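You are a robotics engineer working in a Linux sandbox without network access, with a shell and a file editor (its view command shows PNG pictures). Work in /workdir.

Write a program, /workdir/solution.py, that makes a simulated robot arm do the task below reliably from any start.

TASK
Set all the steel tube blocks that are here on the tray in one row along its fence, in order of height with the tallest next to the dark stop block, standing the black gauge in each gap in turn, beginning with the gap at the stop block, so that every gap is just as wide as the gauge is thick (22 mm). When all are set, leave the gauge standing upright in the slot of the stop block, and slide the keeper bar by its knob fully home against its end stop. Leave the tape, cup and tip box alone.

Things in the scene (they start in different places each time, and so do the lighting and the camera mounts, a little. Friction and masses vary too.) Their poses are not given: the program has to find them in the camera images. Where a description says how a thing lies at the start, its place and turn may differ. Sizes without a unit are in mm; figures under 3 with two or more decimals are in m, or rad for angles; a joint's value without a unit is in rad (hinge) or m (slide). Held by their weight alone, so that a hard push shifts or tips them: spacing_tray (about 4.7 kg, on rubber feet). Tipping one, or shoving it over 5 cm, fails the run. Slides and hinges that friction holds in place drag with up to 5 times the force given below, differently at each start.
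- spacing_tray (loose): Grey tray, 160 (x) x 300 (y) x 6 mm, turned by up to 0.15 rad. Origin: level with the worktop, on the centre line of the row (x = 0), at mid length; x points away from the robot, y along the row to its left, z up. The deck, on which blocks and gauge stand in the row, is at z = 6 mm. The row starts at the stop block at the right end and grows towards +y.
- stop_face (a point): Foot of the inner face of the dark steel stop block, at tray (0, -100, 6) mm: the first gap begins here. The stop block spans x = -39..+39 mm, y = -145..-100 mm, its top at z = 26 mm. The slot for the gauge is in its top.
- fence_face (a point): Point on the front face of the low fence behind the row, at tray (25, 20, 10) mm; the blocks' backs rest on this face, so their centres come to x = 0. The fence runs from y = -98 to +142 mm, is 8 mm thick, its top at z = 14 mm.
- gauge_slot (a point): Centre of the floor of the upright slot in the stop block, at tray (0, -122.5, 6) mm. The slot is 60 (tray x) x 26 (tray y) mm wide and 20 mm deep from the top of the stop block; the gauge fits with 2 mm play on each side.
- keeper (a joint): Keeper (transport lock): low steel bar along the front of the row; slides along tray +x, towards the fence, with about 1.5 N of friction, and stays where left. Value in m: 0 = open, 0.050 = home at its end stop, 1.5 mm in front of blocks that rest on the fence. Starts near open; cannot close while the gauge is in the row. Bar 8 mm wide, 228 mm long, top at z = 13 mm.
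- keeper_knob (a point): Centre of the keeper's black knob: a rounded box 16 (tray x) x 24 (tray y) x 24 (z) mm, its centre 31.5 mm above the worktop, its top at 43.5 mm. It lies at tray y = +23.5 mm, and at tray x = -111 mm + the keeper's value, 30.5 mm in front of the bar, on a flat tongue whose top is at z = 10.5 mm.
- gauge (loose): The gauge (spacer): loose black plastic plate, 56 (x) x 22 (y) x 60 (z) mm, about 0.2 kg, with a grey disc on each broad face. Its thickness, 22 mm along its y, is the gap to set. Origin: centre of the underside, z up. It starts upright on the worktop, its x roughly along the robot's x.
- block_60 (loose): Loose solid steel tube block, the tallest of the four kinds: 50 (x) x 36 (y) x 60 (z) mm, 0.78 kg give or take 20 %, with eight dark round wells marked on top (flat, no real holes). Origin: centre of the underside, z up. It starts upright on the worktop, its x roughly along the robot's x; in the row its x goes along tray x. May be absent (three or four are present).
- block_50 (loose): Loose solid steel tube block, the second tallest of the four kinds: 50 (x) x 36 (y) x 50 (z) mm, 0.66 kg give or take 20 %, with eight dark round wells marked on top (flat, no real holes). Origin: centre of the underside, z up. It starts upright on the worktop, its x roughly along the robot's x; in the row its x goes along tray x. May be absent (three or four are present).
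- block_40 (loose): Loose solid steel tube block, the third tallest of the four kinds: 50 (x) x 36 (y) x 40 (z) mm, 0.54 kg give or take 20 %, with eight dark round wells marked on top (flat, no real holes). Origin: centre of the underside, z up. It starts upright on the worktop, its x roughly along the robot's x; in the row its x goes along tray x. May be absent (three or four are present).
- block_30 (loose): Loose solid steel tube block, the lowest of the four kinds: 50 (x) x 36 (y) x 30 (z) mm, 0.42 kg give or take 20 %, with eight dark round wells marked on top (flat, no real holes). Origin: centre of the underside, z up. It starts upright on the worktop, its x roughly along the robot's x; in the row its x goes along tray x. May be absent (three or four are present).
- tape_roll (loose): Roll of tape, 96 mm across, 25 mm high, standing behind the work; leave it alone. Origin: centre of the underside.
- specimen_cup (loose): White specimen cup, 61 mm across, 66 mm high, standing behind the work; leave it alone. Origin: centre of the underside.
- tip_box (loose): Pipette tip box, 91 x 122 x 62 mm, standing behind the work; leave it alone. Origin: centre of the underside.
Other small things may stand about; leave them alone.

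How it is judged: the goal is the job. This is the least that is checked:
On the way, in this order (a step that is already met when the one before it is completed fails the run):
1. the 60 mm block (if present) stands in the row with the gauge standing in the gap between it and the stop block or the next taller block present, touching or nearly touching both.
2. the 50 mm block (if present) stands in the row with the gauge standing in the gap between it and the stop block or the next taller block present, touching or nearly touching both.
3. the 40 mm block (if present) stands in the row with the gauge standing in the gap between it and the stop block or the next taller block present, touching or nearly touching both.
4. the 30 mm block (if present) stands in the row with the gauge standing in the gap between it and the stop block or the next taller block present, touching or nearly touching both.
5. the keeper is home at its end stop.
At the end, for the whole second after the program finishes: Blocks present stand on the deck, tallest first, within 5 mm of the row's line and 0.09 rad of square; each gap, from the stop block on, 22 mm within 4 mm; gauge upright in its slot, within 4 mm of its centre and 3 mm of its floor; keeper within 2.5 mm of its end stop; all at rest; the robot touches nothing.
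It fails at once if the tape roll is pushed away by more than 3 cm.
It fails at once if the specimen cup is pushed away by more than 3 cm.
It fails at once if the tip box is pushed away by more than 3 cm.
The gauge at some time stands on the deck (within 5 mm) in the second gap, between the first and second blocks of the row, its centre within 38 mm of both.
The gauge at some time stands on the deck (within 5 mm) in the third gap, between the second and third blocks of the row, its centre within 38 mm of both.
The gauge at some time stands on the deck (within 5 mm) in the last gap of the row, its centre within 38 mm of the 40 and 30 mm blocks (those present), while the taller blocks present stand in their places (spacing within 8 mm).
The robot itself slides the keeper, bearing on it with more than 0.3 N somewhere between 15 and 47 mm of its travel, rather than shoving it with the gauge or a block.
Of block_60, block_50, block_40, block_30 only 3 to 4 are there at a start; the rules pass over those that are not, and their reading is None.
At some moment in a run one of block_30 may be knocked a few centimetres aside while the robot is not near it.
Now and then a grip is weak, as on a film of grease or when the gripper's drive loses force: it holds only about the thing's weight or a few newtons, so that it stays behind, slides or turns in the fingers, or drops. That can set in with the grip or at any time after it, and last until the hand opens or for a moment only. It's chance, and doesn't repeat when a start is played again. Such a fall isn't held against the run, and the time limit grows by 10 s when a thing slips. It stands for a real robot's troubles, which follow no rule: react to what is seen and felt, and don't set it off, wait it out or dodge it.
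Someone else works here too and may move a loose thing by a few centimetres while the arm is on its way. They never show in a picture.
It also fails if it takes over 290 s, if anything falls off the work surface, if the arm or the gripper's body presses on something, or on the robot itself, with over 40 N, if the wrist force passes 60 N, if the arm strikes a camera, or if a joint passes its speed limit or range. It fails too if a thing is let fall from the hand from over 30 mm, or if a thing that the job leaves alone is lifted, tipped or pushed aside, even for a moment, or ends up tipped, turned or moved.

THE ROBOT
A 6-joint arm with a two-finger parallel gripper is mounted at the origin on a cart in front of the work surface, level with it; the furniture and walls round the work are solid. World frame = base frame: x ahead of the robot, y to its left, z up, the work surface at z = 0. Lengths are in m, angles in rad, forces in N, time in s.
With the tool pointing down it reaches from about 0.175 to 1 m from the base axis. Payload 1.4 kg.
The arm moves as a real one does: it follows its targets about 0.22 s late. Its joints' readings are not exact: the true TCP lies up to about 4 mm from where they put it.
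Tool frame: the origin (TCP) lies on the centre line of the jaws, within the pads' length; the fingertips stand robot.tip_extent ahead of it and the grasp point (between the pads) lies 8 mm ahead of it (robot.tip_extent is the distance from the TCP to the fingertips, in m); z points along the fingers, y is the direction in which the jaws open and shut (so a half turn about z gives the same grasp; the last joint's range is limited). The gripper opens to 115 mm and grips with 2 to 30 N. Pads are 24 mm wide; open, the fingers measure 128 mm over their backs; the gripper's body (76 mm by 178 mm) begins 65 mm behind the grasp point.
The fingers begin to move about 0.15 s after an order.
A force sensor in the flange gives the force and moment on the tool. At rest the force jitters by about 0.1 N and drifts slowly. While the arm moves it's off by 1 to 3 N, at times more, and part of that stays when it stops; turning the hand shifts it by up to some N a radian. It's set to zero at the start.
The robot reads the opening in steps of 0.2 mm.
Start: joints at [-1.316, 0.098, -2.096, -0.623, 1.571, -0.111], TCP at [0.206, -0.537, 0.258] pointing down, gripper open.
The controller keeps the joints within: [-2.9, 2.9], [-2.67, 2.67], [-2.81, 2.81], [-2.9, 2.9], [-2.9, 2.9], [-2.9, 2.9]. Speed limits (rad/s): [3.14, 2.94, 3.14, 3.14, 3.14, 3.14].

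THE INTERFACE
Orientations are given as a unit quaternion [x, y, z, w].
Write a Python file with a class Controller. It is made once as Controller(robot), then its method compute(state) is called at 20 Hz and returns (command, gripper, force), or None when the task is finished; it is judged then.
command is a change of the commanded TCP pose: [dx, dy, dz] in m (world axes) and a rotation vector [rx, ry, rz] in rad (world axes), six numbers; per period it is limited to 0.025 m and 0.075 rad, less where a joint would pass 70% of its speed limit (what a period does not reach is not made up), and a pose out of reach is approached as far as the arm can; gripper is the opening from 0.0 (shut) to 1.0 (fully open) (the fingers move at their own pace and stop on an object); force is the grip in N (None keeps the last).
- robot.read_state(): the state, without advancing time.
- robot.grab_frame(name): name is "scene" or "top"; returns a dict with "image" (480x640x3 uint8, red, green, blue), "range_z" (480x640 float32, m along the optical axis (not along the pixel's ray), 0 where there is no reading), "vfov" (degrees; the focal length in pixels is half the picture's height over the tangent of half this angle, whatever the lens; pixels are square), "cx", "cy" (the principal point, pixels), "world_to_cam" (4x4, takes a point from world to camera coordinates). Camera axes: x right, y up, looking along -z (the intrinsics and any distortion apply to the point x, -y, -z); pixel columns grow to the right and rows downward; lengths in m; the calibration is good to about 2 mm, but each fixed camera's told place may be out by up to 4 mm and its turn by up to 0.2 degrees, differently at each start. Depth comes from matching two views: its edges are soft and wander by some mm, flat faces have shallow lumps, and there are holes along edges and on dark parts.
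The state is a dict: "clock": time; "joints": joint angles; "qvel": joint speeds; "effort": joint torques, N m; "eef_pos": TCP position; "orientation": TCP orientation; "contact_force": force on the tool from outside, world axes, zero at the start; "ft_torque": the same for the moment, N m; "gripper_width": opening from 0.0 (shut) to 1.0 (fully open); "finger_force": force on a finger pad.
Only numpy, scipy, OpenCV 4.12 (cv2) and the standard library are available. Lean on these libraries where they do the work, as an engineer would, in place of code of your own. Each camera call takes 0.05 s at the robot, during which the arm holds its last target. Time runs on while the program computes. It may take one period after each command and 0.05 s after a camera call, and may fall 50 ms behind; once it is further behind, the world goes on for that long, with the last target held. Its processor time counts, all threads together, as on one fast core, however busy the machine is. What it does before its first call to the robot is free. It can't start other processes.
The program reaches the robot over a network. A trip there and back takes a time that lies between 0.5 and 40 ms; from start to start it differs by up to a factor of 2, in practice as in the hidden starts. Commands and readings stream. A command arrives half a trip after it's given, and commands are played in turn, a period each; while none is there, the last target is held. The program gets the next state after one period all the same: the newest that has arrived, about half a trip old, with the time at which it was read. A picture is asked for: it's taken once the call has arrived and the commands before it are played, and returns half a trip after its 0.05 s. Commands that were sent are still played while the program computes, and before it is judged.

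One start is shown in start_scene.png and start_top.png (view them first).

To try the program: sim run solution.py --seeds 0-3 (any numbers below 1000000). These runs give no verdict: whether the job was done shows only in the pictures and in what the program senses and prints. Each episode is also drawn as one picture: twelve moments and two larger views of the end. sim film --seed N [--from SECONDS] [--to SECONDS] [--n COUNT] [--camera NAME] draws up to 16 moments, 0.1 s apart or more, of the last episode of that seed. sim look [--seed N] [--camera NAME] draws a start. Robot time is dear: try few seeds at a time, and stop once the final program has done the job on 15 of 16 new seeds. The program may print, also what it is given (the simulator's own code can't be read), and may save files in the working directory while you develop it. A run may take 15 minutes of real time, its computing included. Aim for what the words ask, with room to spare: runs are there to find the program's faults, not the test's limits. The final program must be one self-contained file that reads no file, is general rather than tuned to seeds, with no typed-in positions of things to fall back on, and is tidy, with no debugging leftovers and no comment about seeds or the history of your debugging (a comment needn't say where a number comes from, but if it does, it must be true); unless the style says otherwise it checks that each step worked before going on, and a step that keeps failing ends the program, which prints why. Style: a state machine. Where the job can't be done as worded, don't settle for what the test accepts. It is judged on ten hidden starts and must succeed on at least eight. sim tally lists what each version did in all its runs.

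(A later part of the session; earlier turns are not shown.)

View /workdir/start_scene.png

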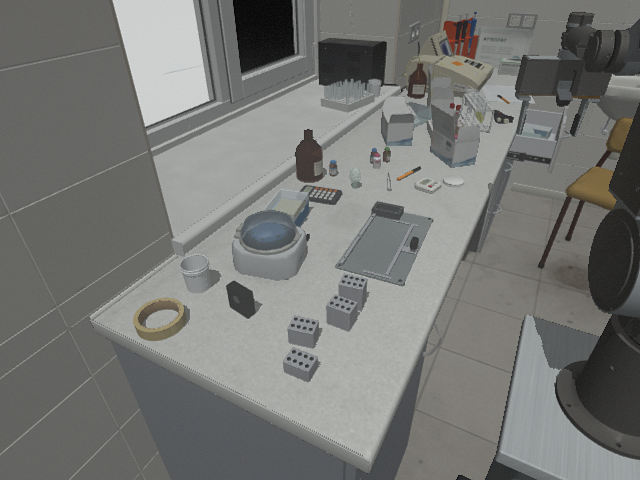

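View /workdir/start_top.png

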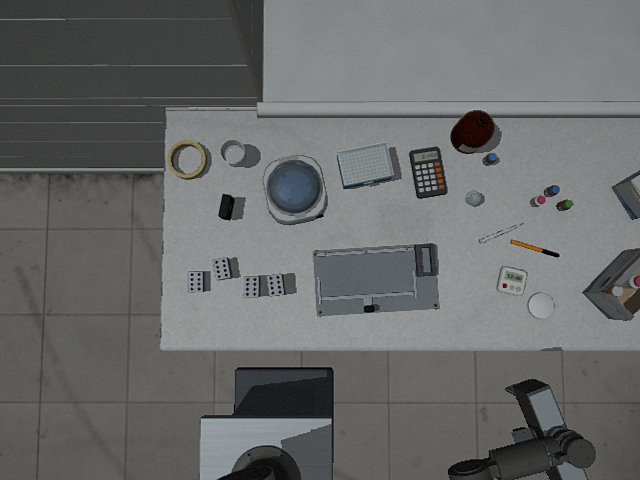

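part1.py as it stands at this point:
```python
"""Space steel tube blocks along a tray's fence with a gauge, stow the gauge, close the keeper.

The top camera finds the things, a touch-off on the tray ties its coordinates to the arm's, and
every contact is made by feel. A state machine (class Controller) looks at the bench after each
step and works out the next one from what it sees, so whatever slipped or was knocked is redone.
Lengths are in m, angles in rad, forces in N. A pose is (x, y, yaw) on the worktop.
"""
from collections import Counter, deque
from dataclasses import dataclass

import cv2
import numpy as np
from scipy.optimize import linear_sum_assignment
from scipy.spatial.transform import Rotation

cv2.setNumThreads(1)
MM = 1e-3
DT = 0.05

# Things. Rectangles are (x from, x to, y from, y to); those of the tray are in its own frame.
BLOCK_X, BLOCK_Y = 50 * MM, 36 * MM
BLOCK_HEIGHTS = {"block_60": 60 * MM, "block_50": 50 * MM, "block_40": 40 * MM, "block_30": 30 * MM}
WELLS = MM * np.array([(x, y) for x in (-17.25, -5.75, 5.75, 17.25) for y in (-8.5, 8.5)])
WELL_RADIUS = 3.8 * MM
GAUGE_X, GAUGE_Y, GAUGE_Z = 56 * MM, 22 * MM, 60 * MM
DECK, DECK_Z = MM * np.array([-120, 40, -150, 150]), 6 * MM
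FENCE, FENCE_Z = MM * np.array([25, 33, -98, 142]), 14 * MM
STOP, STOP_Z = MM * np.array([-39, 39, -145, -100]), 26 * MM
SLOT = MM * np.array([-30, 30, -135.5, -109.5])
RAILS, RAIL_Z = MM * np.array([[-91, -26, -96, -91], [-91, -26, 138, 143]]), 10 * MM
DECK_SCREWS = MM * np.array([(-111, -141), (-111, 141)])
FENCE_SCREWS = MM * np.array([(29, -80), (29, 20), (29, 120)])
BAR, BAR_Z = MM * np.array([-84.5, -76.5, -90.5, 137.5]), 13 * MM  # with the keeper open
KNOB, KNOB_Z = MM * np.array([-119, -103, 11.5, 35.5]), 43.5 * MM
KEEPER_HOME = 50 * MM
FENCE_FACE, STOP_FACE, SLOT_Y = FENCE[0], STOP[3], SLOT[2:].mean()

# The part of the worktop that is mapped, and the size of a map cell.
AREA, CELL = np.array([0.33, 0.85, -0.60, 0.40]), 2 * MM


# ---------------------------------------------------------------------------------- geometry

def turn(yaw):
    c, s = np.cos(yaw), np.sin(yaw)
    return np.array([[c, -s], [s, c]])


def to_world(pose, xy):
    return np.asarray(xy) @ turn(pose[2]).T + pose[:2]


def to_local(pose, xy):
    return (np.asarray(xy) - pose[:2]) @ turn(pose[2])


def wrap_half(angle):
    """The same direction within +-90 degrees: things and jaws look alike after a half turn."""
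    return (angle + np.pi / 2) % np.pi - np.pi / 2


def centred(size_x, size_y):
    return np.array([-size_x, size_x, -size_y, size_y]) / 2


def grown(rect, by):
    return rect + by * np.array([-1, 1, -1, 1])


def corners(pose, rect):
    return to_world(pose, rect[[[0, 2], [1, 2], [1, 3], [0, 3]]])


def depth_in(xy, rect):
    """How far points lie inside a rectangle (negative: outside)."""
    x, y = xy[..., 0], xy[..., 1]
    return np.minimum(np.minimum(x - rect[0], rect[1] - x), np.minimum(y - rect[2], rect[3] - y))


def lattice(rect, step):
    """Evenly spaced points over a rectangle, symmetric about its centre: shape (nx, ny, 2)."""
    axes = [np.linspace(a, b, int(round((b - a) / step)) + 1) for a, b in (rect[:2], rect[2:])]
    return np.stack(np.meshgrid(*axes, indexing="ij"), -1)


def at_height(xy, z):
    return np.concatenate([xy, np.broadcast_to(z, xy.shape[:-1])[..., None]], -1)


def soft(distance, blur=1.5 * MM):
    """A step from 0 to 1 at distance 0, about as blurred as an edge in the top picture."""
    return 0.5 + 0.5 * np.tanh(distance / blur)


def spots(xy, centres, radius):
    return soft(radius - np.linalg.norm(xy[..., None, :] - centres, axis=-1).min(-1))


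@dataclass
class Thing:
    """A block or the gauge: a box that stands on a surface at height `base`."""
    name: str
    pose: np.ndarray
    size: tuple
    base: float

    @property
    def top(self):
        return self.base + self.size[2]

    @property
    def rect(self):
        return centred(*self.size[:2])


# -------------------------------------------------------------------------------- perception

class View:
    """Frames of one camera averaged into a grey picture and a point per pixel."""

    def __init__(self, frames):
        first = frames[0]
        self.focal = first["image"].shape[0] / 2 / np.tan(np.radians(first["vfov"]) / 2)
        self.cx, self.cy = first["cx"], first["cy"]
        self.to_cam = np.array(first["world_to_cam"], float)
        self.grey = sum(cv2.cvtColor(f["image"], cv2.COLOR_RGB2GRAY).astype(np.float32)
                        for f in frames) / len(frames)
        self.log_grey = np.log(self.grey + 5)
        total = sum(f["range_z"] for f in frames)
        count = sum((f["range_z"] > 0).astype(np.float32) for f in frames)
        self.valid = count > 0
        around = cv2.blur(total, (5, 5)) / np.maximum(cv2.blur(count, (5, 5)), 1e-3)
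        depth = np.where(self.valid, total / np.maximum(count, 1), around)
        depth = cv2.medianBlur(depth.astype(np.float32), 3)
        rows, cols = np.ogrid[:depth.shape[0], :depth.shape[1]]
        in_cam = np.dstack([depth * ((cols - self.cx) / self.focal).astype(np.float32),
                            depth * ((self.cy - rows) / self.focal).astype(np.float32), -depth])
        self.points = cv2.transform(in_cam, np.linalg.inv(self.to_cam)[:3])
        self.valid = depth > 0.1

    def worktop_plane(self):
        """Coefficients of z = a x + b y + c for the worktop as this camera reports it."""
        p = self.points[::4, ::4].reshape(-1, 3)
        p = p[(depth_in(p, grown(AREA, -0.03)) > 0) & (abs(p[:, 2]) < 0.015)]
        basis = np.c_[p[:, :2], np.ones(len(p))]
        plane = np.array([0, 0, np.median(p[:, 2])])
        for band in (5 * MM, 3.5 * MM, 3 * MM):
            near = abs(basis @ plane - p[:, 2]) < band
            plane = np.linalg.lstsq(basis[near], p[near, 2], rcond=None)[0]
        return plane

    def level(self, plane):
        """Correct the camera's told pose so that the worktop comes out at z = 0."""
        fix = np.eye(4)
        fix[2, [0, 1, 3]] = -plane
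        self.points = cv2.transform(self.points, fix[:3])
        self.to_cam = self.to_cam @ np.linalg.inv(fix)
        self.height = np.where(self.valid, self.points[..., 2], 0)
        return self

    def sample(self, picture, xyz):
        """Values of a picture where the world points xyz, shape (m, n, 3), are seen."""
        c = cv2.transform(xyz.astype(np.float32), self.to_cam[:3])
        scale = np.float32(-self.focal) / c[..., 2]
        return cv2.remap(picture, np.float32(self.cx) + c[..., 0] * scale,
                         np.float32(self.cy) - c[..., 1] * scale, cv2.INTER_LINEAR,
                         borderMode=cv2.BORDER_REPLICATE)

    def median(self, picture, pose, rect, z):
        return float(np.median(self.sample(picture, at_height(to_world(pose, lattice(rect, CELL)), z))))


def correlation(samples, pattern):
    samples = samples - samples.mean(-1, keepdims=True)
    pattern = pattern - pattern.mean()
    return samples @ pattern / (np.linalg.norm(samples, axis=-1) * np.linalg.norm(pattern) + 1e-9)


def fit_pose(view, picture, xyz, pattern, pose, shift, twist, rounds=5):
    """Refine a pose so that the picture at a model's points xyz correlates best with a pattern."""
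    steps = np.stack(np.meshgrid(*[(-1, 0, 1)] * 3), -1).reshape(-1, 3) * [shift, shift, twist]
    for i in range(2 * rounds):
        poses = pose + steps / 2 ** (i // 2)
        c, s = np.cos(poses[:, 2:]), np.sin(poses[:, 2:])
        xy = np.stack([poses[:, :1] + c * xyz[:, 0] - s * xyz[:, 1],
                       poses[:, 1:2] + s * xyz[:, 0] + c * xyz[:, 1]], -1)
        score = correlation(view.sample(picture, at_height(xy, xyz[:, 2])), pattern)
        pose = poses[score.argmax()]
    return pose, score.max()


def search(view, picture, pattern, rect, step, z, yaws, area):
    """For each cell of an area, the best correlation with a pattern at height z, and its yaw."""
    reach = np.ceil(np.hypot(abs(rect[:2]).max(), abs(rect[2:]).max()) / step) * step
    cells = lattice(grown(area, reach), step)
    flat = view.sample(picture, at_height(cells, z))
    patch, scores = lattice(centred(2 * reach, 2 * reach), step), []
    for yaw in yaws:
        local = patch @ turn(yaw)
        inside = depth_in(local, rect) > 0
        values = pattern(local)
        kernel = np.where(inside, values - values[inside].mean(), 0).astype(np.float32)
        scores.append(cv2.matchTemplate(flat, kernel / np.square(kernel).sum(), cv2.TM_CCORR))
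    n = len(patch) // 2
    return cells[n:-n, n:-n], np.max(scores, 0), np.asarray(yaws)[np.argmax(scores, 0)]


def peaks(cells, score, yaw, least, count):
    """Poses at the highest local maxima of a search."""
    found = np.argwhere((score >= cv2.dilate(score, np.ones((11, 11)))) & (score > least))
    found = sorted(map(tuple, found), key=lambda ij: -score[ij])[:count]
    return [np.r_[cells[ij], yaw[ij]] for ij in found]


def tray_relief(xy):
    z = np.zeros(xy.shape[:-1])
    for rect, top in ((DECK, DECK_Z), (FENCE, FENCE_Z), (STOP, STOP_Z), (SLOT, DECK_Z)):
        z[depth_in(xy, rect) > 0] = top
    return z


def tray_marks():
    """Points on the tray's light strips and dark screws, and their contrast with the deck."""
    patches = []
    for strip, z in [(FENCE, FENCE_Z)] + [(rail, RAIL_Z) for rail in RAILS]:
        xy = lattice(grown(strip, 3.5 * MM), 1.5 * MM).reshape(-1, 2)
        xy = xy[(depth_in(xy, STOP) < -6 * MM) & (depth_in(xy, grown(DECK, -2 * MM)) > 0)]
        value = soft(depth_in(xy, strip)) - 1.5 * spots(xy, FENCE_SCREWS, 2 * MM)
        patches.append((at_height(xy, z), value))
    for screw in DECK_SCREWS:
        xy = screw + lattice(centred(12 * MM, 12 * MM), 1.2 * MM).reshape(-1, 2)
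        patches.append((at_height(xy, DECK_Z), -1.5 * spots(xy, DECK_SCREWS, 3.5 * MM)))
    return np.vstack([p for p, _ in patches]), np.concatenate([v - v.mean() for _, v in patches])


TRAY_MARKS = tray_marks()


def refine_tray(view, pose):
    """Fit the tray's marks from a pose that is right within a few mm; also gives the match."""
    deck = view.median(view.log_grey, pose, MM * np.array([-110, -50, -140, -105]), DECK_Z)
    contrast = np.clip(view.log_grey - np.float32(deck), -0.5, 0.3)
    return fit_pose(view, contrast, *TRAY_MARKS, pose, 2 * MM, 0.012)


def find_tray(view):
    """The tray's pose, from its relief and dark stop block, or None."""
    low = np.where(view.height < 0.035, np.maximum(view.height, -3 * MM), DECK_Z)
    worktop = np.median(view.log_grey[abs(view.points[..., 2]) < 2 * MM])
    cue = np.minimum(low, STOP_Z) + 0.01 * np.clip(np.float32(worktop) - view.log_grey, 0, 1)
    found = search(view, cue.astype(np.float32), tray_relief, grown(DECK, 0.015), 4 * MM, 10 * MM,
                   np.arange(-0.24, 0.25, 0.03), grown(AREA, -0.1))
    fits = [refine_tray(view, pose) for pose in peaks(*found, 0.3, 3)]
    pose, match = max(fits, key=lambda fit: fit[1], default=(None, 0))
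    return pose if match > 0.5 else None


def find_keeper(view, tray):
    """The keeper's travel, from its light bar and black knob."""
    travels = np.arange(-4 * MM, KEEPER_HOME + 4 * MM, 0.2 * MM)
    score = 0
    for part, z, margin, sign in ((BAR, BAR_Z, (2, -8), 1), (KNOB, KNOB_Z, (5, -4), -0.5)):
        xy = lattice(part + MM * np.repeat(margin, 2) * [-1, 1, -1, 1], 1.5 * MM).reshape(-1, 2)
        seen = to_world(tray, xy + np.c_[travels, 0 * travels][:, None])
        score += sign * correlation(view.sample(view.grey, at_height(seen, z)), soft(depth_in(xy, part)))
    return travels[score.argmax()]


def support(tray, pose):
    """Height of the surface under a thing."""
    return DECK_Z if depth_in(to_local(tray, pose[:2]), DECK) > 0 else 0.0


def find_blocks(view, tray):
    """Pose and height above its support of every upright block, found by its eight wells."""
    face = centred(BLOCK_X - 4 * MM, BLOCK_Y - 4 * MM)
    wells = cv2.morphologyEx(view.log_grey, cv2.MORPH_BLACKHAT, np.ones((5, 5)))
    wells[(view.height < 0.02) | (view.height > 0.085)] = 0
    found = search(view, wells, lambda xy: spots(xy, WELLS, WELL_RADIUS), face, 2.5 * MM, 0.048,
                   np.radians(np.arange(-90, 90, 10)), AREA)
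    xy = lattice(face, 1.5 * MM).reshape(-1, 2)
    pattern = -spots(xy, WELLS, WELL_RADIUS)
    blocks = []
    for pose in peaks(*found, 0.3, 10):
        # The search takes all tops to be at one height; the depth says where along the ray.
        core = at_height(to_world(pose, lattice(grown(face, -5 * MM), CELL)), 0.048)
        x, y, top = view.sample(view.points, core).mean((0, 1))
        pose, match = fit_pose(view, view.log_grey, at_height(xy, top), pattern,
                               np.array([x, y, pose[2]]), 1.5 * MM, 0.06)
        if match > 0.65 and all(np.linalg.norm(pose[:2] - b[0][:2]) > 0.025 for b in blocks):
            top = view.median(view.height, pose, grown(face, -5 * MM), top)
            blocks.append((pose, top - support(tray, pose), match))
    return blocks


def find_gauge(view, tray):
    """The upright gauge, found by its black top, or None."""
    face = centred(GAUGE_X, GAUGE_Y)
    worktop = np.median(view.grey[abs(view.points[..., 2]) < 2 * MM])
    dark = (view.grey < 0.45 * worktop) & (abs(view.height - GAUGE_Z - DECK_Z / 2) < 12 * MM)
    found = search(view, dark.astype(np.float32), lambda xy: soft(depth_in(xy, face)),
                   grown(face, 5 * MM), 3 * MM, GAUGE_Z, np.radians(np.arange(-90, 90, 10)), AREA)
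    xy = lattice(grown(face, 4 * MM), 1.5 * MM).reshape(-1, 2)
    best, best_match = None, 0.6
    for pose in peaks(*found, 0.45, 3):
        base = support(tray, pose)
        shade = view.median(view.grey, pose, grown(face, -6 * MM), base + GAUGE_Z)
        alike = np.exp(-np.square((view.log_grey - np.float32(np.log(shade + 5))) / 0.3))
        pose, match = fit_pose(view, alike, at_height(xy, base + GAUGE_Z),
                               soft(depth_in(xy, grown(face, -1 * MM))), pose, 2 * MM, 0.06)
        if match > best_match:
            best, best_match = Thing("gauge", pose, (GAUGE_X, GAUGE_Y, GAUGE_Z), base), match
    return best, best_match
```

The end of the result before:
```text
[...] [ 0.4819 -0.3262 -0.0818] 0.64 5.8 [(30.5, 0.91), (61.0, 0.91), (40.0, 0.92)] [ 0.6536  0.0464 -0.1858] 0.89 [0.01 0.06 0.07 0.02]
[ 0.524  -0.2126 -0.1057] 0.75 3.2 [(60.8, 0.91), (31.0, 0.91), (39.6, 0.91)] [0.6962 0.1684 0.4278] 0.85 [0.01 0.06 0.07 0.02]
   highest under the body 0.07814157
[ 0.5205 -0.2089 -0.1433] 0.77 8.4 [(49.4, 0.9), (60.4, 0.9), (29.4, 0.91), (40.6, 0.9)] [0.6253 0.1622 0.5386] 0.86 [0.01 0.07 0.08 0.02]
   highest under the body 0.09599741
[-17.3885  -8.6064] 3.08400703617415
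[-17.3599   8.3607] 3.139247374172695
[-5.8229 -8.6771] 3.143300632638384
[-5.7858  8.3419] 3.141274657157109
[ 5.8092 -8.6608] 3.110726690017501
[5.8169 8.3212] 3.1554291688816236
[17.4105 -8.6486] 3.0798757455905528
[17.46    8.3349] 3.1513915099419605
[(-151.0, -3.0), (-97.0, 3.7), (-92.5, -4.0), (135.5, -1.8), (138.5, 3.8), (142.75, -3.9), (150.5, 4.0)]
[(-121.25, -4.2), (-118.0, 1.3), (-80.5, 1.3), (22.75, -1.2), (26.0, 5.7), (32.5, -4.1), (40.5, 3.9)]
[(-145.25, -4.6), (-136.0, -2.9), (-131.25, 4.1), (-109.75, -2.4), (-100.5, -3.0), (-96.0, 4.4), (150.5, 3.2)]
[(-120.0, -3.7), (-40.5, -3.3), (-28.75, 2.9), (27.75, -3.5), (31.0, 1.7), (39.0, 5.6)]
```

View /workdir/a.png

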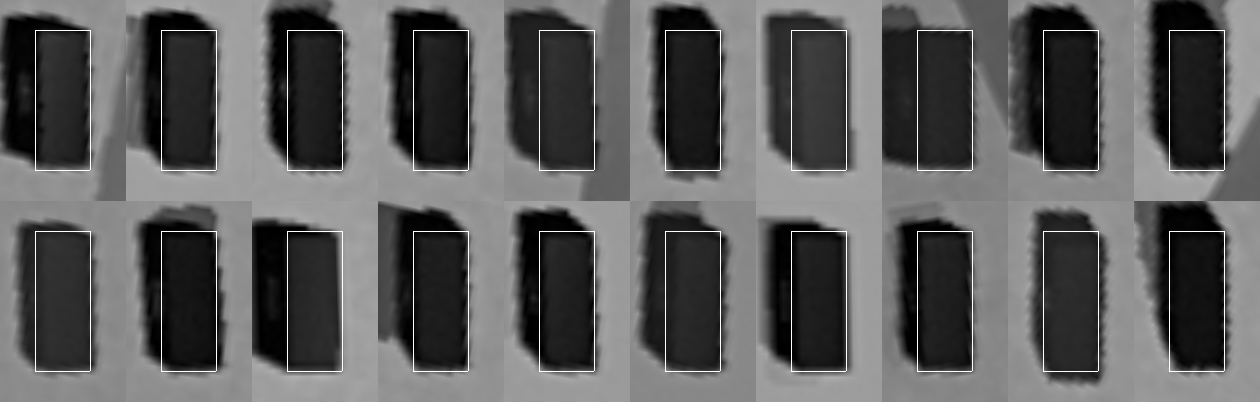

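```bash
cd /workdir; python3 - <<'E'
s=open('part1.py').read()
s=s.replace("(-17.25, -5.75, 5.75, 17.25)","(-17.4, -5.8, 5.8, 17.4)").replace("WELL_RADIUS = 3.8","WELL_RADIUS = 3.3")
s=s.replace("blocks.append((pose, top - support(tray, pose), match))","blocks.append((pose, top - support(tray, pose)))")
s=s.replace("    return best, best_match\n","    return best\n")
s=s.replace('''# The part of the worktop''','''# The hand. Its footprints have x along the jaws; heights count from the fingertips.
OPENING, PAD_WIDTH, FINGER = 115 * MM, 24 * MM, 6.5 * MM
BODY, BODY_Z = MM * np.array([-89, 89, -38, 53]), 76 * MM  # with the bracket on its left side
LOOK_FROM = np.array([0.28, -0.08, 0.10])  # drawn back, so that both cameras see the work

# The part of the worktop''')
open('part1.py','w').write(s)
E
cat > part2.py <<'E'


def has_left(before, after, thing):
    """Whether a camera now sees past the place where it saw a thing before."""
    on_it = (depth_in(to_local(thing.pose, before.points[..., :2]), grown(thing.rect, 8 * MM)) > 0) \
        & (before.height > thing.top - 15 * MM) & (before.height < thing.top + 8 * MM)
    on_it = (cv2.erode(on_it.astype(np.uint8), np.ones((3, 3))) > 0) & after.valid
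    return on_it.sum() > 20 and np.mean(after.height[on_it] < before.height[on_it] - 10 * MM) > 0.08


class Bench:
    """What one look showed: the tray, keeper and things, and a height map of everything else."""

    def __init__(self, view, tray, keeper, things):
        self.tray, self.keeper, self.things = tray, keeper, things
        slid = keeper * np.array([1, 1, 0, 0])
        self.fixtures = [(corners(tray, rect), z) for rect, z in
                         [(DECK, DECK_Z), (FENCE, FENCE_Z), (STOP, STOP_Z), (BAR + slid, BAR_Z),
                          (KNOB + slid, KNOB_Z)] + [(rail, RAIL_Z) for rail in RAILS]]
        arm = (view.height > 0.1) & (view.points[..., 0] < LOOK_FROM[0] + BODY[1] + 0.03)
        arm = cv2.dilate(arm.astype(np.uint8), np.ones((9, 9))) > 0
        points = view.points[view.valid & ~arm & (depth_in(view.points, grown(AREA, -CELL)) > 0)]
        seen = np.full(lattice(AREA, CELL).shape[:2], -1, np.float32)
        np.maximum.at(seen, tuple(self.cell(points[:, :2]).T), points[:, 2])
        seen = cv2.morphologyEx(seen, cv2.MORPH_CLOSE, np.ones((3, 3)))
        solid = cv2.morphologyEx((seen > -0.015).astype(np.uint8), cv2.MORPH_CLOSE, np.ones((25, 25)))
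        self.to_edge = CELL * cv2.distanceTransform(np.pad(solid, 1), cv2.DIST_L2, 3)[1:-1, 1:-1]
        self.clutter = np.where(seen > 8 * MM, seen, 0)
        self.clutter[self.mask(corners(tray, grown(DECK, 6 * MM))) & (seen < 20 * MM)] = 0
        for pose, rect in [(tray, STOP), (tray, KNOB + slid)] + [(t.pose, t.rect) for t in things.values()]:
            self.clutter[self.mask(corners(pose, grown(rect, 9 * MM)))] = 0

    @staticmethod
    def cell(xy):
        return np.rint((xy - AREA[::2]) / CELL).astype(np.int32)

    def mask(self, outline):
        canvas = np.zeros(self.to_edge.shape, np.uint8)
        cv2.fillConvexPoly(canvas, cv2.convexHull(np.ascontiguousarray(self.cell(outline)[:, ::-1])), 1)
        return canvas > 0

    def well_on_worktop(self, xy, margin):
        return depth_in(xy, AREA) > 0 and self.to_edge[tuple(self.cell(xy))] > margin

    def things_in(self, outline, ignore=None):
        return [t for t in self.things.values()
                if t.name != ignore and overlap(outline, corners(t.pose, t.rect))]

    def highest(self, outline, ignore=None):
        """The highest top within the convex hull of some points."""
        return max([self.clutter[self.mask(outline)].max(initial=0)]
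                   + [z for shape, z in self.fixtures if overlap(outline, shape)]
                   + [t.top for t in self.things_in(outline, ignore)])

    def lowest_tips(self, poses, parts, margin, ignore=None):
        """Fingertip height at which the hand's parts just skim what lies between some poses."""
        return max(self.highest(np.vstack([corners(p, grown(rect, margin)) for p in poses]), ignore) - z
                   for rect, z in parts)

    def row_pose(self, x, y):
        return np.r_[to_world(self.tray, (x, y)), self.tray[2]]

    def on_tray(self, thing):
        """A thing's pose in the tray's frame."""
        return np.r_[to_local(self.tray, thing.pose[:2]), wrap_half(thing.pose[2] - self.tray[2])]


def overlap(a, b):
    hulls = [cv2.convexHull((points / MM).astype(np.float32)) for points in (a, b)]
    return cv2.intersectConvexConvex(*hulls)[0] > 0


def hand_parts(opening):
    """Footprints of the fingers and the body, each with its height above the fingertips."""
    return [(centred(opening + 2 * FINGER, PAD_WIDTH), 0.0), (BODY, BODY_Z)]


# ------------------------------------------------------------------------------------ motion

class Setback(Exception):
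    """A step did not work; the program lets go, looks again and retries."""


class Bump(Setback):
    """A free move met something."""


class GiveUp(Exception):
    """The job cannot be finished."""


class Arm:
    """Motions of the downward-pointing hand, as generators that yield one command a period.

    Positions are those of the point between the fingertips, in the top camera's coordinates.
    """
    BUMP_FORCE = 10.0

    def __init__(self, tip_extent, state):
        self.offset = np.array([0, 0, tip_extent])  # the arm's TCP reading minus that position
        self.forces = deque(maxlen=6)
        self.opening, self.grip = OPENING, 20.0
        self.held_width = None
        self.sense(state)
        self.resync()

    def sense(self, state):
        self.state = state
        self.forces.append(np.array(state["contact_force"]))
        self.width = state["gripper_width"] * OPENING

    @property
    def position(self):
        return self.state["eef_pos"] - self.offset

    @property
    def pose(self):
        return np.r_[self.target[:2], self.yaw]

    def force(self, samples=6):
        return np.mean(list(self.forces)[-samples:], 0)

    def resync(self):
        """Take the readings of the arm at rest as its commanded pose."""
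        self.target = self.position
        self.attitude = Rotation.from_quat(self.state["orientation"])
        jaws = self.attitude.apply([0, -1, 0])
        self.yaw = np.arctan2(jaws[1], jaws[0])

    def correct(self, error):
        """Learn that the hand is `error` further along than its position says."""
        self.offset = self.offset - error
        self.target = self.target + error

    def reachable_yaw(self, pose):
        """Of the two hand yaws that fit a pose, the one that suits the last joint's range."""
        yaw = wrap_half(pose[2])
        return yaw if yaw > np.arctan2(pose[1], pose[0]) - 1.3 else yaw + np.pi

    def step(self, target, yaw=None):
        self.yaw = self.yaw if yaw is None else yaw
        wanted = Rotation.from_euler("xz", [np.pi, self.yaw - np.pi / 2])
        twist = (wanted * self.attitude.inv()).as_rotvec()
        twist *= 0.07 / max(np.linalg.norm(twist), 0.07)
        shift = target - self.target
        shift *= 0.024 / max(np.linalg.norm(shift), 0.024)
        self.target = self.target + shift
        self.attitude = Rotation.from_rotvec(twist) * self.attitude
        yield np.r_[shift, twist], self.opening / OPENING, self.grip
        if self.held_width and self.width < self.held_width - 4 * MM:
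            self.held_width = None
            yield from self.halt()
            raise Setback("it slipped out of the fingers")

    def wait(self, seconds):
        for _ in range(round(seconds / DT)):
            yield from self.step(self.target)

    def halt(self, back=0.0):
        """Take back the part of the command that the arm has not yet followed."""
        goal = self.position + back
        while np.linalg.norm(goal - self.target) > 1e-6:
            yield from self.step(goal)

    def move(self, goal, speed, yaw=None, guarded=True):
        """Move in a straight line with smooth ramps; stop and raise Bump on meeting something."""
        start, start_yaw, rest = self.target, self.yaw, self.force()
        way, twist = goal - start, 0.0 if yaw is None else yaw - start_yaw
        cruise = max(np.linalg.norm(way) / speed, abs(twist) / 1.1, DT)
        ramp = np.hanning(int(np.clip(speed, 0.08, 0.3) / 0.6 / DT) + 3)
        pace = np.convolve(np.ones(int(np.ceil(cruise / DT))), ramp[1:-1])
        for share in np.cumsum(pace) / pace.sum():
            yield from self.step(start + share * way, start_yaw + share * twist)
            push = self.force(1) - rest
            if guarded and np.linalg.norm(push) > self.BUMP_FORCE:
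                yield from self.halt(2 * MM * push / np.linalg.norm(push))
                raise Bump("the hand met something")

    def feel(self, direction, legs, back=0.0):
        """Creep along a direction, by legs of (distance, speed, force that counts as contact).

        On contact, stop `back` short of it and return where it was; without, return None.
        """
        rest = self.force()
        plan = []
        for distance, speed, force in legs:
            if distance > 0:
                count = int(np.ceil(distance / speed / DT))
                plan += [(distance / count, force)] * count
        for advance, force in plan + [(0.0, legs[-1][2])] * 6:
            yield from self.step(self.target + advance * direction)
            if (rest - self.force(1 if force > 2.5 else 2)) @ direction > force:
                contact = self.position
                yield from self.step(self.target + ((contact - self.target) @ direction - back) * direction)
                return contact
        return None

    def set_fingers(self, opening, grip=20.0):
        self.held_width, self.opening, self.grip = None, opening, grip

    def await_fingers(self):
        """Wait until the fingers have started and come to rest."""
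        yield from self.wait(0.25)
        for _ in range(40):
            before = self.width
            yield from self.wait(0.1)
            if abs(self.width - before) < 0.3 * MM:
                return


UP = np.array([0.0, 0.0, 1.0])


# ----------------------------------------------------------------------------- state machine

@dataclass
class Job:
    """Bring a thing to a goal: in the row, in the slot, or aside, out of the way."""
    thing: Thing
    place: str
    goal: np.ndarray
    depth: float = 0.0   # how far the fingertips reach below its top
    aside: float = 0.0   # how far left of its centre the fingers hold it
    short: float = 0.0   # how far short of the fence it is set down, to be pushed the rest
    slack: float = 0.0   # free play between it and the gauge before the gauge is snug

    @property
    def hang(self):
        """Distance from the fingertips down to its underside."""
        return self.thing.size[2] - self.depth

    @property
    def parts(self):
        return hand_parts(self.thing.size[0]) + [(self.thing.rect - [0, 0, self.aside, self.aside], -self.hang)]

    def hand_pose(self, pose, x=0.0, y=0.0):
        return np.r_[to_world(pose, (x, y + self.aside)), pose[2]]


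class Controller:
    """Each state is a generator of commands that returns the name of the next state."""
    MAX_TRIES = 6
    FAST, CARRY, CREEP = 0.35, 0.18, 0.015   # speeds, m/s
    STAND_OFF = MM * np.array([-1.5, 3.5])   # a thing comes down this far from its place in the row

    def __init__(self, robot):
        self.robot = robot
        self.states = {
            "SURVEY": self.survey, "PLAN": self.plan, "TOUCH_OFF": self.touch_off,
            "PICK": self.pick, "CARRY": self.carry, "SET_IN_ROW": self.set_in_row,
            "SET_IN_SLOT": self.set_in_slot, "SET_ASIDE": self.set_aside, "RELEASE": self.release,
            "PUSH_TO_FENCE": self.push_to_fence, "CLOSE_KEEPER": self.close_keeper,
            "OPEN_KEEPER": self.open_keeper, "RECOVER": self.recover,
        }
        self.arm = self.bench = self.job = self.scene = None
        self.planes = {}        # the worktop as each camera reports it
        self.row = []           # the blocks that are here, tallest first
        self.gauged = set()     # those seen set snugly against the gauge
        self.touched_off = False
        self.tries = Counter()
        self.machine = self.run()

    def compute(self, state):
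        if self.arm is None:
            self.arm = Arm(self.robot.tip_extent, state)
        else:
            self.arm.sense(state)
        return next(self.machine, None)

    def run(self):
        state = "SURVEY"
        while state != "DONE":
            try:
                state = yield from self.states[state]()
            except Setback as setback:
                self.say(f"{state} went wrong: {setback}")
                state = "RECOVER"
            except GiveUp as reason:
                self.say(f"giving up: {reason}")
                return
        self.say("done")

    def say(self, text):
        print(f"[{self.arm.state['clock']:5.1f} s] {text}")

    def attempt(self, what):
        self.tries[what] += 1
        if self.tries[what] > self.MAX_TRIES:
            raise GiveUp(f"could not {what} in {self.MAX_TRIES} tries")
        self.say(what)

    # ---- looking

    def look(self, camera, frames):
        view = View([self.robot.grab_frame(camera) for _ in range(frames)])
        if camera not in self.planes:
            self.planes[camera] = view.worktop_plane()
        return view.level(self.planes[camera])

    def locate_tray(self, view):
        if self.bench:
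            pose, match = refine_tray(view, self.bench.tray)
            moved = abs(corners(pose, DECK) - corners(self.bench.tray, DECK)).max()
            if match > 0.35 and moved < 5 * MM:
                return pose if moved > 2.5 * MM else self.bench.tray
        return find_tray(view)

    def locate_things(self, view, tray):
        seen = find_blocks(view, tray)
        names = list(BLOCK_HEIGHTS)
        misfit = np.array([[abs(height - BLOCK_HEIGHTS[n]) + (0 if n in self.row else 4 * MM)
                            for n in names] for _, height in seen]).reshape(-1, len(names))
        things = [Thing(names[j], seen[i][0], (BLOCK_X, BLOCK_Y, BLOCK_HEIGHTS[names[j]]),
                        support(tray, seen[i][0]))
                  for i, j in zip(*linear_sum_assignment(misfit ** 2)) if misfit[i, j] < 12 * MM]
        return {t.name: t for t in things + [find_gauge(view, tray)] if t}

    def survey(self):
        """Draw the hand back and find everything."""
        arm = self.arm
        if self.bench:
            yield from self.travel(np.r_[LOOK_FROM[:2], 0.0], LOOK_FROM[2])
        for _ in range(3):
            yield from arm.wait(0.3)
            self.scene = self.look("scene", 1)
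            view = self.look("top", 3)
            tray = self.locate_tray(view)
            if tray is None:
                missing = ["the tray"]
                continue
            things = self.locate_things(view, tray)
            self.row = [n for n in BLOCK_HEIGHTS if n in things or n in self.row]
            missing = [n for n in self.row + ["gauge"] if n not in things]
            missing += ["a third block"] * (len(self.row) < 3)
            if not missing:
                self.bench = Bench(view, tray, find_keeper(view, tray), things)
                yield from arm.wait(2 * DT)
                arm.resync()
                return "PLAN"
        raise GiveUp(f"cannot see {', '.join(missing)} standing upright")

    # ---- deciding

    def stands_at(self, name, x, y, within, square):
        thing = self.bench.things[name]
        error = abs(self.bench.on_tray(thing) - (x, y, 0))
        return bool(np.all(error < (*within, square)))

    def plan(self):
        """Choose the next step: the first block that is not right, then gauge, then keeper."""
        bench = self.bench
        if not self.touched_off:
            self.attempt("touch off on the tray")
            return "TOUCH_OFF"
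        gauge, gauge_x = bench.things["gauge"], FENCE_FACE - GAUGE_X / 2
        edge = STOP_FACE
        for name in self.row:
            block = bench.things[name]
            gauge_y, block_y = edge + GAUGE_Y / 2, edge + GAUGE_Y + BLOCK_Y / 2
            in_gap = self.stands_at("gauge", gauge_x, gauge_y, (5 * MM, 4 * MM), 0.1)
            if in_gap and self.stands_at(name, 0, block_y, (2.5 * MM, 1.5 * MM), 0.05):
                self.gauged.add(name)
            if name in self.gauged and self.stands_at(name, 0, block_y, (3.5 * MM, 2.8 * MM), 0.065):
                edge = bench.on_tray(block)[1] + BLOCK_Y / 2
                continue
            self.gauged.discard(name)
            if bench.keeper > 15 * MM:
                self.attempt("open the keeper")
                return "OPEN_KEEPER"
            if not in_gap:
                return self.assign(Job(gauge, "row", bench.row_pose(gauge_x, gauge_y)),
                                   f"stand the gauge in the gap for {name}")
            slack = max(bench.on_tray(gauge)[1] - gauge_y - 1 * MM, 0)
            return self.assign(Job(block, "row", bench.row_pose(0, block_y), slack=slack),
                               f"set {name} against the gauge")
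        if not self.stands_at("gauge", 0, SLOT_Y, (4 * MM, 4 * MM), 0.12):
            return self.assign(Job(gauge, "slot", bench.row_pose(0, SLOT_Y)), "stand the gauge in its slot")
        if bench.keeper < KEEPER_HOME - 1.5 * MM:
            self.attempt("close the keeper")
            return "CLOSE_KEEPER"
        return "DONE"

    def assign(self, job, what):
        """Start a job, or first move aside what stands where it has to go."""
        if job.place == "row":
            room = job.thing.rect + [-12 * MM, 8 * MM, 5 * MM, self.STAND_OFF[1] + 3 * MM]
            for other in self.bench.things_in(corners(job.goal, room), job.thing.name):
                job, what = Job(other, "aside", self.free_spot(other, job)), f"move {other.name} aside"
                break
        self.attempt(what)
        self.job = job
        return "PICK"

    def free_spot(self, thing, job):
        """A clear place near a thing: further along the row if there is room, else the worktop."""
        bench = self.bench
        further = np.r_[to_world(job.goal, (0, (job.thing.size[1] + thing.size[1]) / 2 + 10 * MM)), job.goal[2]]
        reach = centred(thing.size[0] + 0.05, thing.size[1] + 0.012)
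        if (to_local(bench.tray, further[:2])[1] + thing.size[1] / 2 < FENCE[3] + 2 * MM
                and not bench.things_in(corners(further, reach), thing.name)
                and bench.highest(corners(further, BODY), thing.name) < thing.size[2] + BODY_Z - 0.02):
            return further + np.r_[to_world(np.r_[0, 0, further[2]], (-4 * MM, 0)), 0]
        spots_by_distance = sorted(lattice(AREA, 0.02).reshape(-1, 2),
                                   key=lambda xy: np.linalg.norm(xy - thing.pose[:2]))
        for xy in spots_by_distance:
            pose = np.r_[xy, job.goal[2]]
            if (bench.well_on_worktop(xy, 0.07)
                    and bench.highest(corners(pose, grown(reach, 0.01)), thing.name) == 0
                    and bench.highest(corners(pose, grown(BODY, 0.01)), thing.name) < BODY_Z):
                return pose
        raise GiveUp(f"no room to move {thing.name} aside")

    def choose_grasp(self, job):
        """Fix where the job's thing is held; return the hand's pose and opening for taking it."""
        bench, thing = self.bench, job.thing
        pose = np.r_[thing.pose[:2], self.arm.reachable_yaw(thing.pose)]
        fence_x = FENCE_FACE - thing.size[0] / 2
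        x, y, yaw = bench.on_tray(thing)
        if abs(x - fence_x) < 2.5 * MM and abs(yaw) < 0.06 and FENCE[2] < y < FENCE[3]:
            pose = bench.row_pose(fence_x, y)  # it rests on the fence, which is known better
        # The pads are wider than the gauge: keep them off the face that has to touch the row.
        offsets = (2.5 * MM,) if thing.name == "gauge" else (0.0, 4 * MM, -4 * MM)
        deepest = min(20 * MM, thing.size[2] - (FENCE_Z - DECK_Z) - 5 * MM)
        for play, margin in ((11 * MM, 4 * MM), (7 * MM, 2.5 * MM), (4.5 * MM, 1 * MM)):
            for job.depth in (deepest, 14 * MM, 9 * MM):
                for job.aside in offsets:
                    hand, tips = job.hand_pose(pose), thing.top - job.depth
                    outer = thing.size[0] / 2 + play + FINGER
                    finger = np.array([outer - FINGER, outer, -PAD_WIDTH / 2, PAD_WIDTH / 2])
                    parts = [(finger, 0), (-finger[[1, 0, 3, 2]], 0), (BODY, BODY_Z)]
                    if bench.lowest_tips([hand], parts, margin, thing.name) < tips - 2.5 * MM:
                        return hand, thing.size[0] + 2 * play
        raise GiveUp(f"no room for the fingers round {thing.name}")

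    def choose_route(self, end):
        """Waypoints and fingertip height for the carry: low, and so round things if need be."""
        bench, job, start = self.bench, self.job, self.arm.pose
        gate = np.r_[to_world(end, (0, 10 * MM)), end[2]]
        routes = [[end], [gate, end]]
        for lane in np.arange(min(start[0], end[0]) - 0.1, max(start[0], end[0]) + 0.1, 0.02):
            first = np.array([lane, start[1], start[2]])
            if bench.well_on_worktop(first[:2], 0.05) and start[1] > gate[1] + 0.06:
                routes += [[first, gate, end], [first, np.array([lane, gate[1] + 0.03, end[2]]), gate, end]]

        def height(route):
            legs = zip([start] + route, route)
            return max(bench.lowest_tips([a, b], job.parts, 0 if a is gate else 8 * MM, job.thing.name)
                       for a, b in legs) + 9 * MM

        def cost(route, z):
            length = np.linalg.norm(np.diff([start] + route, axis=0)[:, :2], axis=1).sum()
            return length + 0.04 * len(route) + 10 * z

        return min(((route, height(route)) for route in routes), key=lambda option: cost(*option))

    # ---- moving

    def travel(self, pose, z):
        """Take the empty hand over everything to a pose, and down to height z."""
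        arm = self.arm
        parts = hand_parts(max(arm.width, arm.opening))
        clear = self.bench.lowest_tips([arm.pose, pose], parts, 0.03) + 0.015
        if arm.target[2] < clear:
            yield from arm.move(np.r_[arm.target[:2], clear], 0.15)
        yield from arm.move(np.r_[pose[:2], max(clear, z)], self.FAST, pose[2])
        if z < clear:
            yield from arm.move(np.r_[pose[:2], z], 0.1)

    def tray_axes(self):
        return np.c_[turn(self.bench.tray[2]).T, np.zeros(2)]

    def touch_off(self):
        """Feel the deck, the stop face and the fence with shut fingers to learn the arm's offset."""
        arm, bench = self.arm, self.bench
        across, along = self.tray_axes()
        room = 14 * MM
        arm.set_fingers(0.0)
        yield from self.travel(bench.row_pose(FENCE_FACE - FINGER - room, STOP_FACE + PAD_WIDTH / 2 + room),
                               STOP_Z + 10 * MM)
        yield from arm.move(np.r_[arm.target[:2], DECK_Z + 12 * MM], 0.04)
        yield from arm.wait(0.3)
        error = np.zeros(3)
        for direction, back, expected in ((-UP, 3 * MM, -DECK_Z),
                                          (-along, 3 * MM, -STOP_FACE - PAD_WIDTH / 2),
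                                          (across, 3 * MM, FENCE_FACE - FINGER)):
            contact = yield from arm.feel(direction, [(2 * room, 0.01, 3.0)], back)
            if contact is None:
                raise Setback("the tray is not where it was seen")
            error += direction * (expected - (contact - np.r_[bench.tray[:2], 0]) @ direction)
            yield from arm.wait(0.4)
        if np.linalg.norm(error) > room:
            raise Setback("touch and sight disagree about the tray")
        arm.correct(error)
        self.touched_off = True
        yield from arm.move(np.r_[arm.target[:2], STOP_Z + 0.02], 0.1)
        return "PLAN"

    def pick(self):
        """Go over the thing, see that it is still there, and grip it."""
        arm, job = self.arm, self.job
        hand, opening = self.choose_grasp(job)
        arm.set_fingers(opening)
        yield from self.travel(hand, job.thing.top + 8 * MM)
        yield from arm.wait(0.2)
        if has_left(self.scene, self.look("scene", 1), job.thing):
            raise Setback(f"{job.thing.name} has been moved")
        if (yield from arm.feel(-UP, [(11 * MM, self.CREEP, 5.0), (job.depth - 3 * MM, 0.03, 5.0)], 3 * MM)) is not None:
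            raise Setback("a finger came down on something")
        arm.set_fingers(0.0, 20.0 if job.thing.name == "gauge" else 30.0)
        yield from arm.await_fingers()
        if abs(arm.width - job.thing.size[0]) > 3 * MM:
            raise Setback(f"the fingers shut to {arm.width / MM:.0f} mm")
        arm.held_width = arm.width
        return "CARRY"

    def carry(self):
        """Lift the thing and take it to just above where it is to come down."""
        arm, bench, job = self.arm, self.bench, self.job
        end = job.hand_pose(job.goal)
        if job.place == "row":
            # Where something tall behind the tray is in the way of the hand's body, stop short.
            for job.short in np.arange(0, 30 * MM, 5 * MM):
                end = job.hand_pose(job.goal, self.STAND_OFF[0] - job.short, self.STAND_OFF[1] + job.slack)
                if bench.lowest_tips([end], [(BODY, BODY_Z)], 6 * MM, job.thing.name) < DECK_Z + job.hang - 4 * MM:
                    break
        route, z = self.choose_route(end)
        yield from arm.move(np.r_[arm.target[:2], max(z, arm.target[2] + 9 * MM)], 0.1, guarded=False)
        yield from arm.wait(0.3)
        for pose in route:
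            yield from arm.move(np.r_[pose[:2], arm.target[2]], self.CARRY, pose[2])
        yield from arm.wait(0.2)
        return {"row": "SET_IN_ROW", "slot": "SET_IN_SLOT", "aside": "SET_ASIDE"}[job.place]

    def lower(self, z, back):
        """Lower the held thing's underside to z, feeling in case it has slid down in the fingers."""
        arm, job = self.arm, self.job
        slow_from = z + job.hang + job.depth
        if arm.target[2] > slow_from + 3 * MM:
            yield from arm.move(np.r_[arm.target[:2], slow_from], 0.1)
        return (yield from arm.feel(-UP, [(arm.target[2] - z - job.hang, 0.02, 4.0)], back))

    def seat(self):
        """Let the held thing down the last few mm until it stands."""
        if (yield from self.arm.feel(-UP, [(8 * MM, 0.006, 2.0)])) is None:
            raise Setback("found nothing under it")

    def set_in_row(self):
        """Just above the deck, slide the thing up to the row, then to the fence, and seat it."""
        arm, job = self.arm, self.job
        across, along = self.tray_axes()
        if (yield from self.lower(DECK_Z + 2 * MM, 1.5 * MM)) is not None:
            yield from arm.wait(0.5)
        light = 1.2 if job.thing.name == "gauge" else 1.6
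        yield from arm.feel(-along, [(self.STAND_OFF[1] + job.slack - 1.5 * MM, 0.008, 3.0), (4 * MM, 0.003, light)])
        if not job.short:
            contact = yield from arm.feel(across, [(6 * MM, 0.005, 3.0)], 0.2 * MM)
            if contact is None:
                raise Setback("did not feel the fence")
            error = (np.r_[job.goal[:2], 0] - contact) @ across
            if abs(error) < 2.5 * MM:
                arm.correct(error * across)
            yield from arm.wait(0.3)
        yield from self.seat()
        return "RELEASE"

    def set_in_slot(self):
        """Lower the gauge into the slot, trying a little to each side if it lands on the rim."""
        arm, job = self.arm, self.job
        centre = arm.target[:2]
        for shift in MM * np.array([(0, 0), (0, 2.5), (0, -2.5), (2.5, 0), (-2.5, 0), (0, 5), (0, -5)]):
            if shift.any():
                yield from arm.move(np.r_[centre + turn(job.goal[2]) @ shift, arm.target[2]], 0.02)
                yield from arm.wait(0.3)
            if (yield from self.lower(STOP_Z - 4 * MM, 3 * MM)) is None:
                yield from arm.feel(-UP, [(arm.target[2] - job.hang - DECK_Z - 2 * MM, 0.02, 5.0)])
                yield from self.seat()
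                return "RELEASE"
            yield from arm.wait(0.3)
        raise Setback("the gauge does not go into the slot")

    def set_aside(self):
        base = DECK_Z if depth_in(to_local(self.bench.tray, self.job.goal[:2]), DECK) > 0 else 0.0
        if (yield from self.lower(base + 2 * MM, 0.0)) is None:
            yield from self.seat()
        return "RELEASE"

    def let_go(self):
        """Open the fingers and lift them clear of everything that can stand between them."""
        arm = self.arm
        yield from arm.wait(0.15)
        arm.set_fingers(min(self.job.thing.size[0] + 14 * MM, OPENING))
        yield from arm.await_fingers()
        yield from arm.move(np.r_[arm.target[:2], max(arm.target[2], GAUGE_Z + DECK_Z + 0.018)], 0.15)

    def release(self):
        yield from self.let_go()
        return "PUSH_TO_FENCE" if self.job.short else "SURVEY"

    def push(self, x, y, z, sign, distance, drag):
        """Push with shut fingers across the tray a face that lies at (x, y), until it stops."""
        arm = self.arm
        direction, lead = sign * self.tray_axes()[0], 6 * MM
        arm.set_fingers(0.0, 30.0)
        yield from self.travel(self.bench.row_pose(x - sign * (FINGER + lead), y), max(KNOB_Z, z + 0.02) + 6 * MM)
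        yield from arm.await_fingers()
        if (yield from arm.feel(-UP, [(arm.target[2] - z, 0.02, 5.0)], 3 * MM)) is not None:
            raise Setback("the fingers came down on something")
        contact = yield from arm.feel(direction, [(lead + distance - 4 * MM, 0.025, drag + 4.0),
                                                  (8 * MM, 0.005, drag + 3.0)], 4 * MM)
        yield from arm.wait(0.3)
        yield from arm.move(np.r_[arm.target[:2], GAUGE_Z + DECK_Z + 0.018], 0.15)
        if contact is None:
            raise Setback("felt no stop")
        return "SURVEY"

    def push_to_fence(self):
        job = self.job
        x, y = to_local(self.bench.tray, job.goal[:2])
        distance = job.short - self.STAND_OFF[0]
        return (yield from self.push(x - job.thing.size[0] / 2 - distance, y, BAR_Z + 6 * MM, 1, distance, 6.0))

    def close_keeper(self):
        travel = self.bench.keeper
        return (yield from self.push(KNOB[0] + travel, KNOB[2:].mean(), 0.026, 1, KEEPER_HOME - travel, 8.0))

    def open_keeper(self):
        travel = self.bench.keeper
        return (yield from self.push(KNOB[1] + travel, KNOB[2:].mean(), 0.026, -1, travel, 8.0))

    def recover(self):
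        """Stand down whatever is still held, free the hand and look again."""
        arm = self.arm
        self.tries["recover"] += 1
        if self.tries["recover"] > 3 * self.MAX_TRIES:
            raise GiveUp("too many steps went wrong")
        yield from arm.wait(0.3)
        if arm.held_width:
            yield from arm.feel(-UP, [(arm.target[2] - self.job.hang + 3 * MM, self.CREEP, 3.0)])
            yield from self.let_go()
        else:
            if arm.opening == 0 and arm.width > 5 * MM:
                arm.set_fingers(min(arm.width + 14 * MM, OPENING))
                yield from arm.await_fingers()
            yield from arm.move(np.r_[arm.target[:2], max(arm.target[2], GAUGE_Z + DECK_Z + 0.018)], 0.1, guarded=False)
        return "SURVEY"
E
cat > dbg.py <<'E'

# ---- development logging
import pickle, os, time
_C=Controller
class Controller(_C):
    def __init__(s,r):
        super().__init__(r); s.log=[]; s.cur=''; s.frames=[]; s.ev=[]
        for k,f in list(s.states.items()):
            def w(f=f,k=k):
                s.cur=k
                if k=='PLAN':
                    b=s.bench; print('      ',' '.join('%s(%.1f %.1f %.3f)'%(n[-2:],*(b.on_tray(t)*[1e3,1e3,1])) for n,t in b.things.items() if t.base>0),'keeper %.1f'%(b.keeper*1e3),'off',(s.arm.offset*1e3).round(1))
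                r=f()
                if isinstance(r,str): return r
                return (yield from r)
            s.states[k]=w
        g=r.grab_frame
        class RR:
            tip_extent=r.tip_extent
            def grab_frame(_,n):
                f=g(n); s.frames.append((s.arm.state['clock'],n,f)); return f
        s.robot=RR()
    def compute(s,st):
        c=super().compute(st)
        s.log.append((s.cur,st,s.arm.position,s.arm.target.copy(),s.bench.tray if s.bench else np.zeros(3)))
        if c is None:
            n='/workdir/logs/%d_%d.pkl'%(s.log[-1][4][0]*1e4,-s.log[-1][4][1]*1e4); print(n)
            pickle.dump((s.log,s.frames),open(n,'wb'))
        return c
E
mkdir -p logs
python3 - <<'E'
s=open('/workdir/part2.py').read()
s=s.replace('''                state = yield from self.states[state]()
''','''                outcome = self.states[state]()
                state = outcome if isinstance(outcome, str) else (yield from outcome)
''').replace('"""Each state is a generator of commands that returns the name of the next state."""','"""Each state is a method that yields its commands, if any, and returns the next state\'s name."""')
open('/workdir/solution.py','w').write(open('/workdir/part1.py').read()+s)
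E
rm part1.py part2.py; cat solution.py dbg.py > dev.py; time sim run dev.py --seeds 0
```

```text
seed 0: stopped at 179.10 s: the program stopped with an error, or used up its computing time (179.1 s, 1.29 s of it while the program computed)
  peaks (forces smoothed over 0.04 s; joint_speed as a share of its limit): {'wrist_N': 31.89, 'joint_speed': 0.31}; upsets: ['block_30 knocked at 49.9 s']
  printed:
    Traceback (most recent call last):
      File "/workdir/dev.py", line 992, in compute
        pickle.dump((s.log,s.frames),open(n,'wb'))
        ~~~~~~~~~~~^^^^^^^^^^^^^^^^^^^^^^^^^^^^^^^
    OSError: [Errno 27] File too large
            keeper 6.2 off [ 0.  0. 19.]
    [  0.8 s] touch off on the tray
            keeper 6.2 off [-3.1 -4.  20.7]
    [ 10.3 s] stand the gauge in the gap for block_60
           ge(-3.1 -88.7 0.005) keeper 6.2 off [-3.  -4.  20.7]
    [ 29.1 s] set block_60 against the gauge
           60(-0.5 -59.1 0.001) ge(-3.1 -88.9 0.008) keeper 6.2 off [-2.9 -4.  20.7]
    [ 43.7 s] stand the gauge in the gap for block_50
    [ 54.7 s] SET_IN_ROW went wrong: did not feel the fence
           60(-0.5 -59.8 0.005) ge(-2.7 -29.7 -0.003) keeper 6.2 off [-2.9 -4.  20.7]
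    [ 58.8 s] set block_50 against the gauge
    [ 69.6 s] SET_IN_ROW went wrong: did not feel the fence
           50(-0.1 -2.3 -0.022) 60(-0.5 -60.6 -0.010) ge(-2.5 -31.0 -0.033) keeper 6.2 off [-2.9 -4.  20.7]
    [ 73.8 s] stand the gauge in the gap for block_40
    [ 84.5 s] SET_IN_ROW went wrong: did not feel the fence
           50(-0.7 -3.8 -0.014) 60(-0.6 -60.7 -0.003) ge(1.4 26.3 -0.055) keeper 6.2 off [-2.9 -4.  20.7]
    [ 88.5 s] set block_40 against the gauge
    [101.1 s] SET_IN_ROW went wrong: did not feel the fence
           50(-1.3 -5.8 -0.014) 60(-0.6 -60.6 -0.003) 40(1.9 52.6 -0.007) ge(1.5 23.7 -0.063) keeper 6.2 off [-2.9 -4.  20.7]
    [105.3 s] move block_50 aside
           40(1.7 53.2 -0.003) 60(-0.6 -60.8 -0.003) ge(0.7 23.0 -0.014) keeper 6.2 off [-2.9 -4.  20.7]
    [117.3 s] stand the gauge in the gap for block_50
    [121.3 s] PICK went wrong: the fingers shut to 59 mm
           40(1.6 53.2 -0.003) 60(-0.6 -60.6 -0.003) ge(0.9 22.9 -0.007) keeper 6.2 off [-2.9 -4.  20.7]
    [124.8 s] stand the gauge in the gap for block_50
    [128.8 s] PICK went wrong: the fingers shut to 59 mm
           40(1.6 53.3 -0.003) 60(-0.5 -60.5 -0.010) ge(1.0 22.9 -0.018) keeper 6.2 off [-2.9 -4.  20.7]
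    [132.3 s] stand the gauge in the gap for block_50
    [136.3 s] PICK went wrong: the fingers shut to 59 mm
           40(1.5 53.3 -0.003) 60(-0.6 -60.6 -0.003) ge(1.0 22.9 -0.018) keeper 6.2 off [-2.9 -4.  20.7]
    [139.9 s] stand the gauge in the gap for block_50
    [143.8 s] PICK went wrong: the fingers shut to 59 mm
           40(1.7 53.2 -0.010) 60(-0.6 -60.7 -0.003) ge(-3.7 22.4 -0.033) keeper 6.2 off [-2.9 -4.  20.7]
    [147.4 s] stand the gauge in the gap for block_50
    [158.2 s] SET_IN_ROW went wrong: did not feel the fence
           40(1.4 53.4 -0.014) 60(-0.8 -61.0 -0.018) ge(1.1 -31.4 -0.033) keeper 6.2 off [-2.9 -4.  20.7]
    [162.2 s] set block_50 against the gauge
    [174.0 s] SET_IN_ROW went wrong: did not feel the fence
    [178.8 s] giving up: cannot see the tray standing upright
    /workdir/logs/5252_2853.pkl
seed 0 drawn, picture: /workdir/pics/film_22_0.png
1 run

real	2m30.428s
user	0m0.017s
sys	0m0.013s
```

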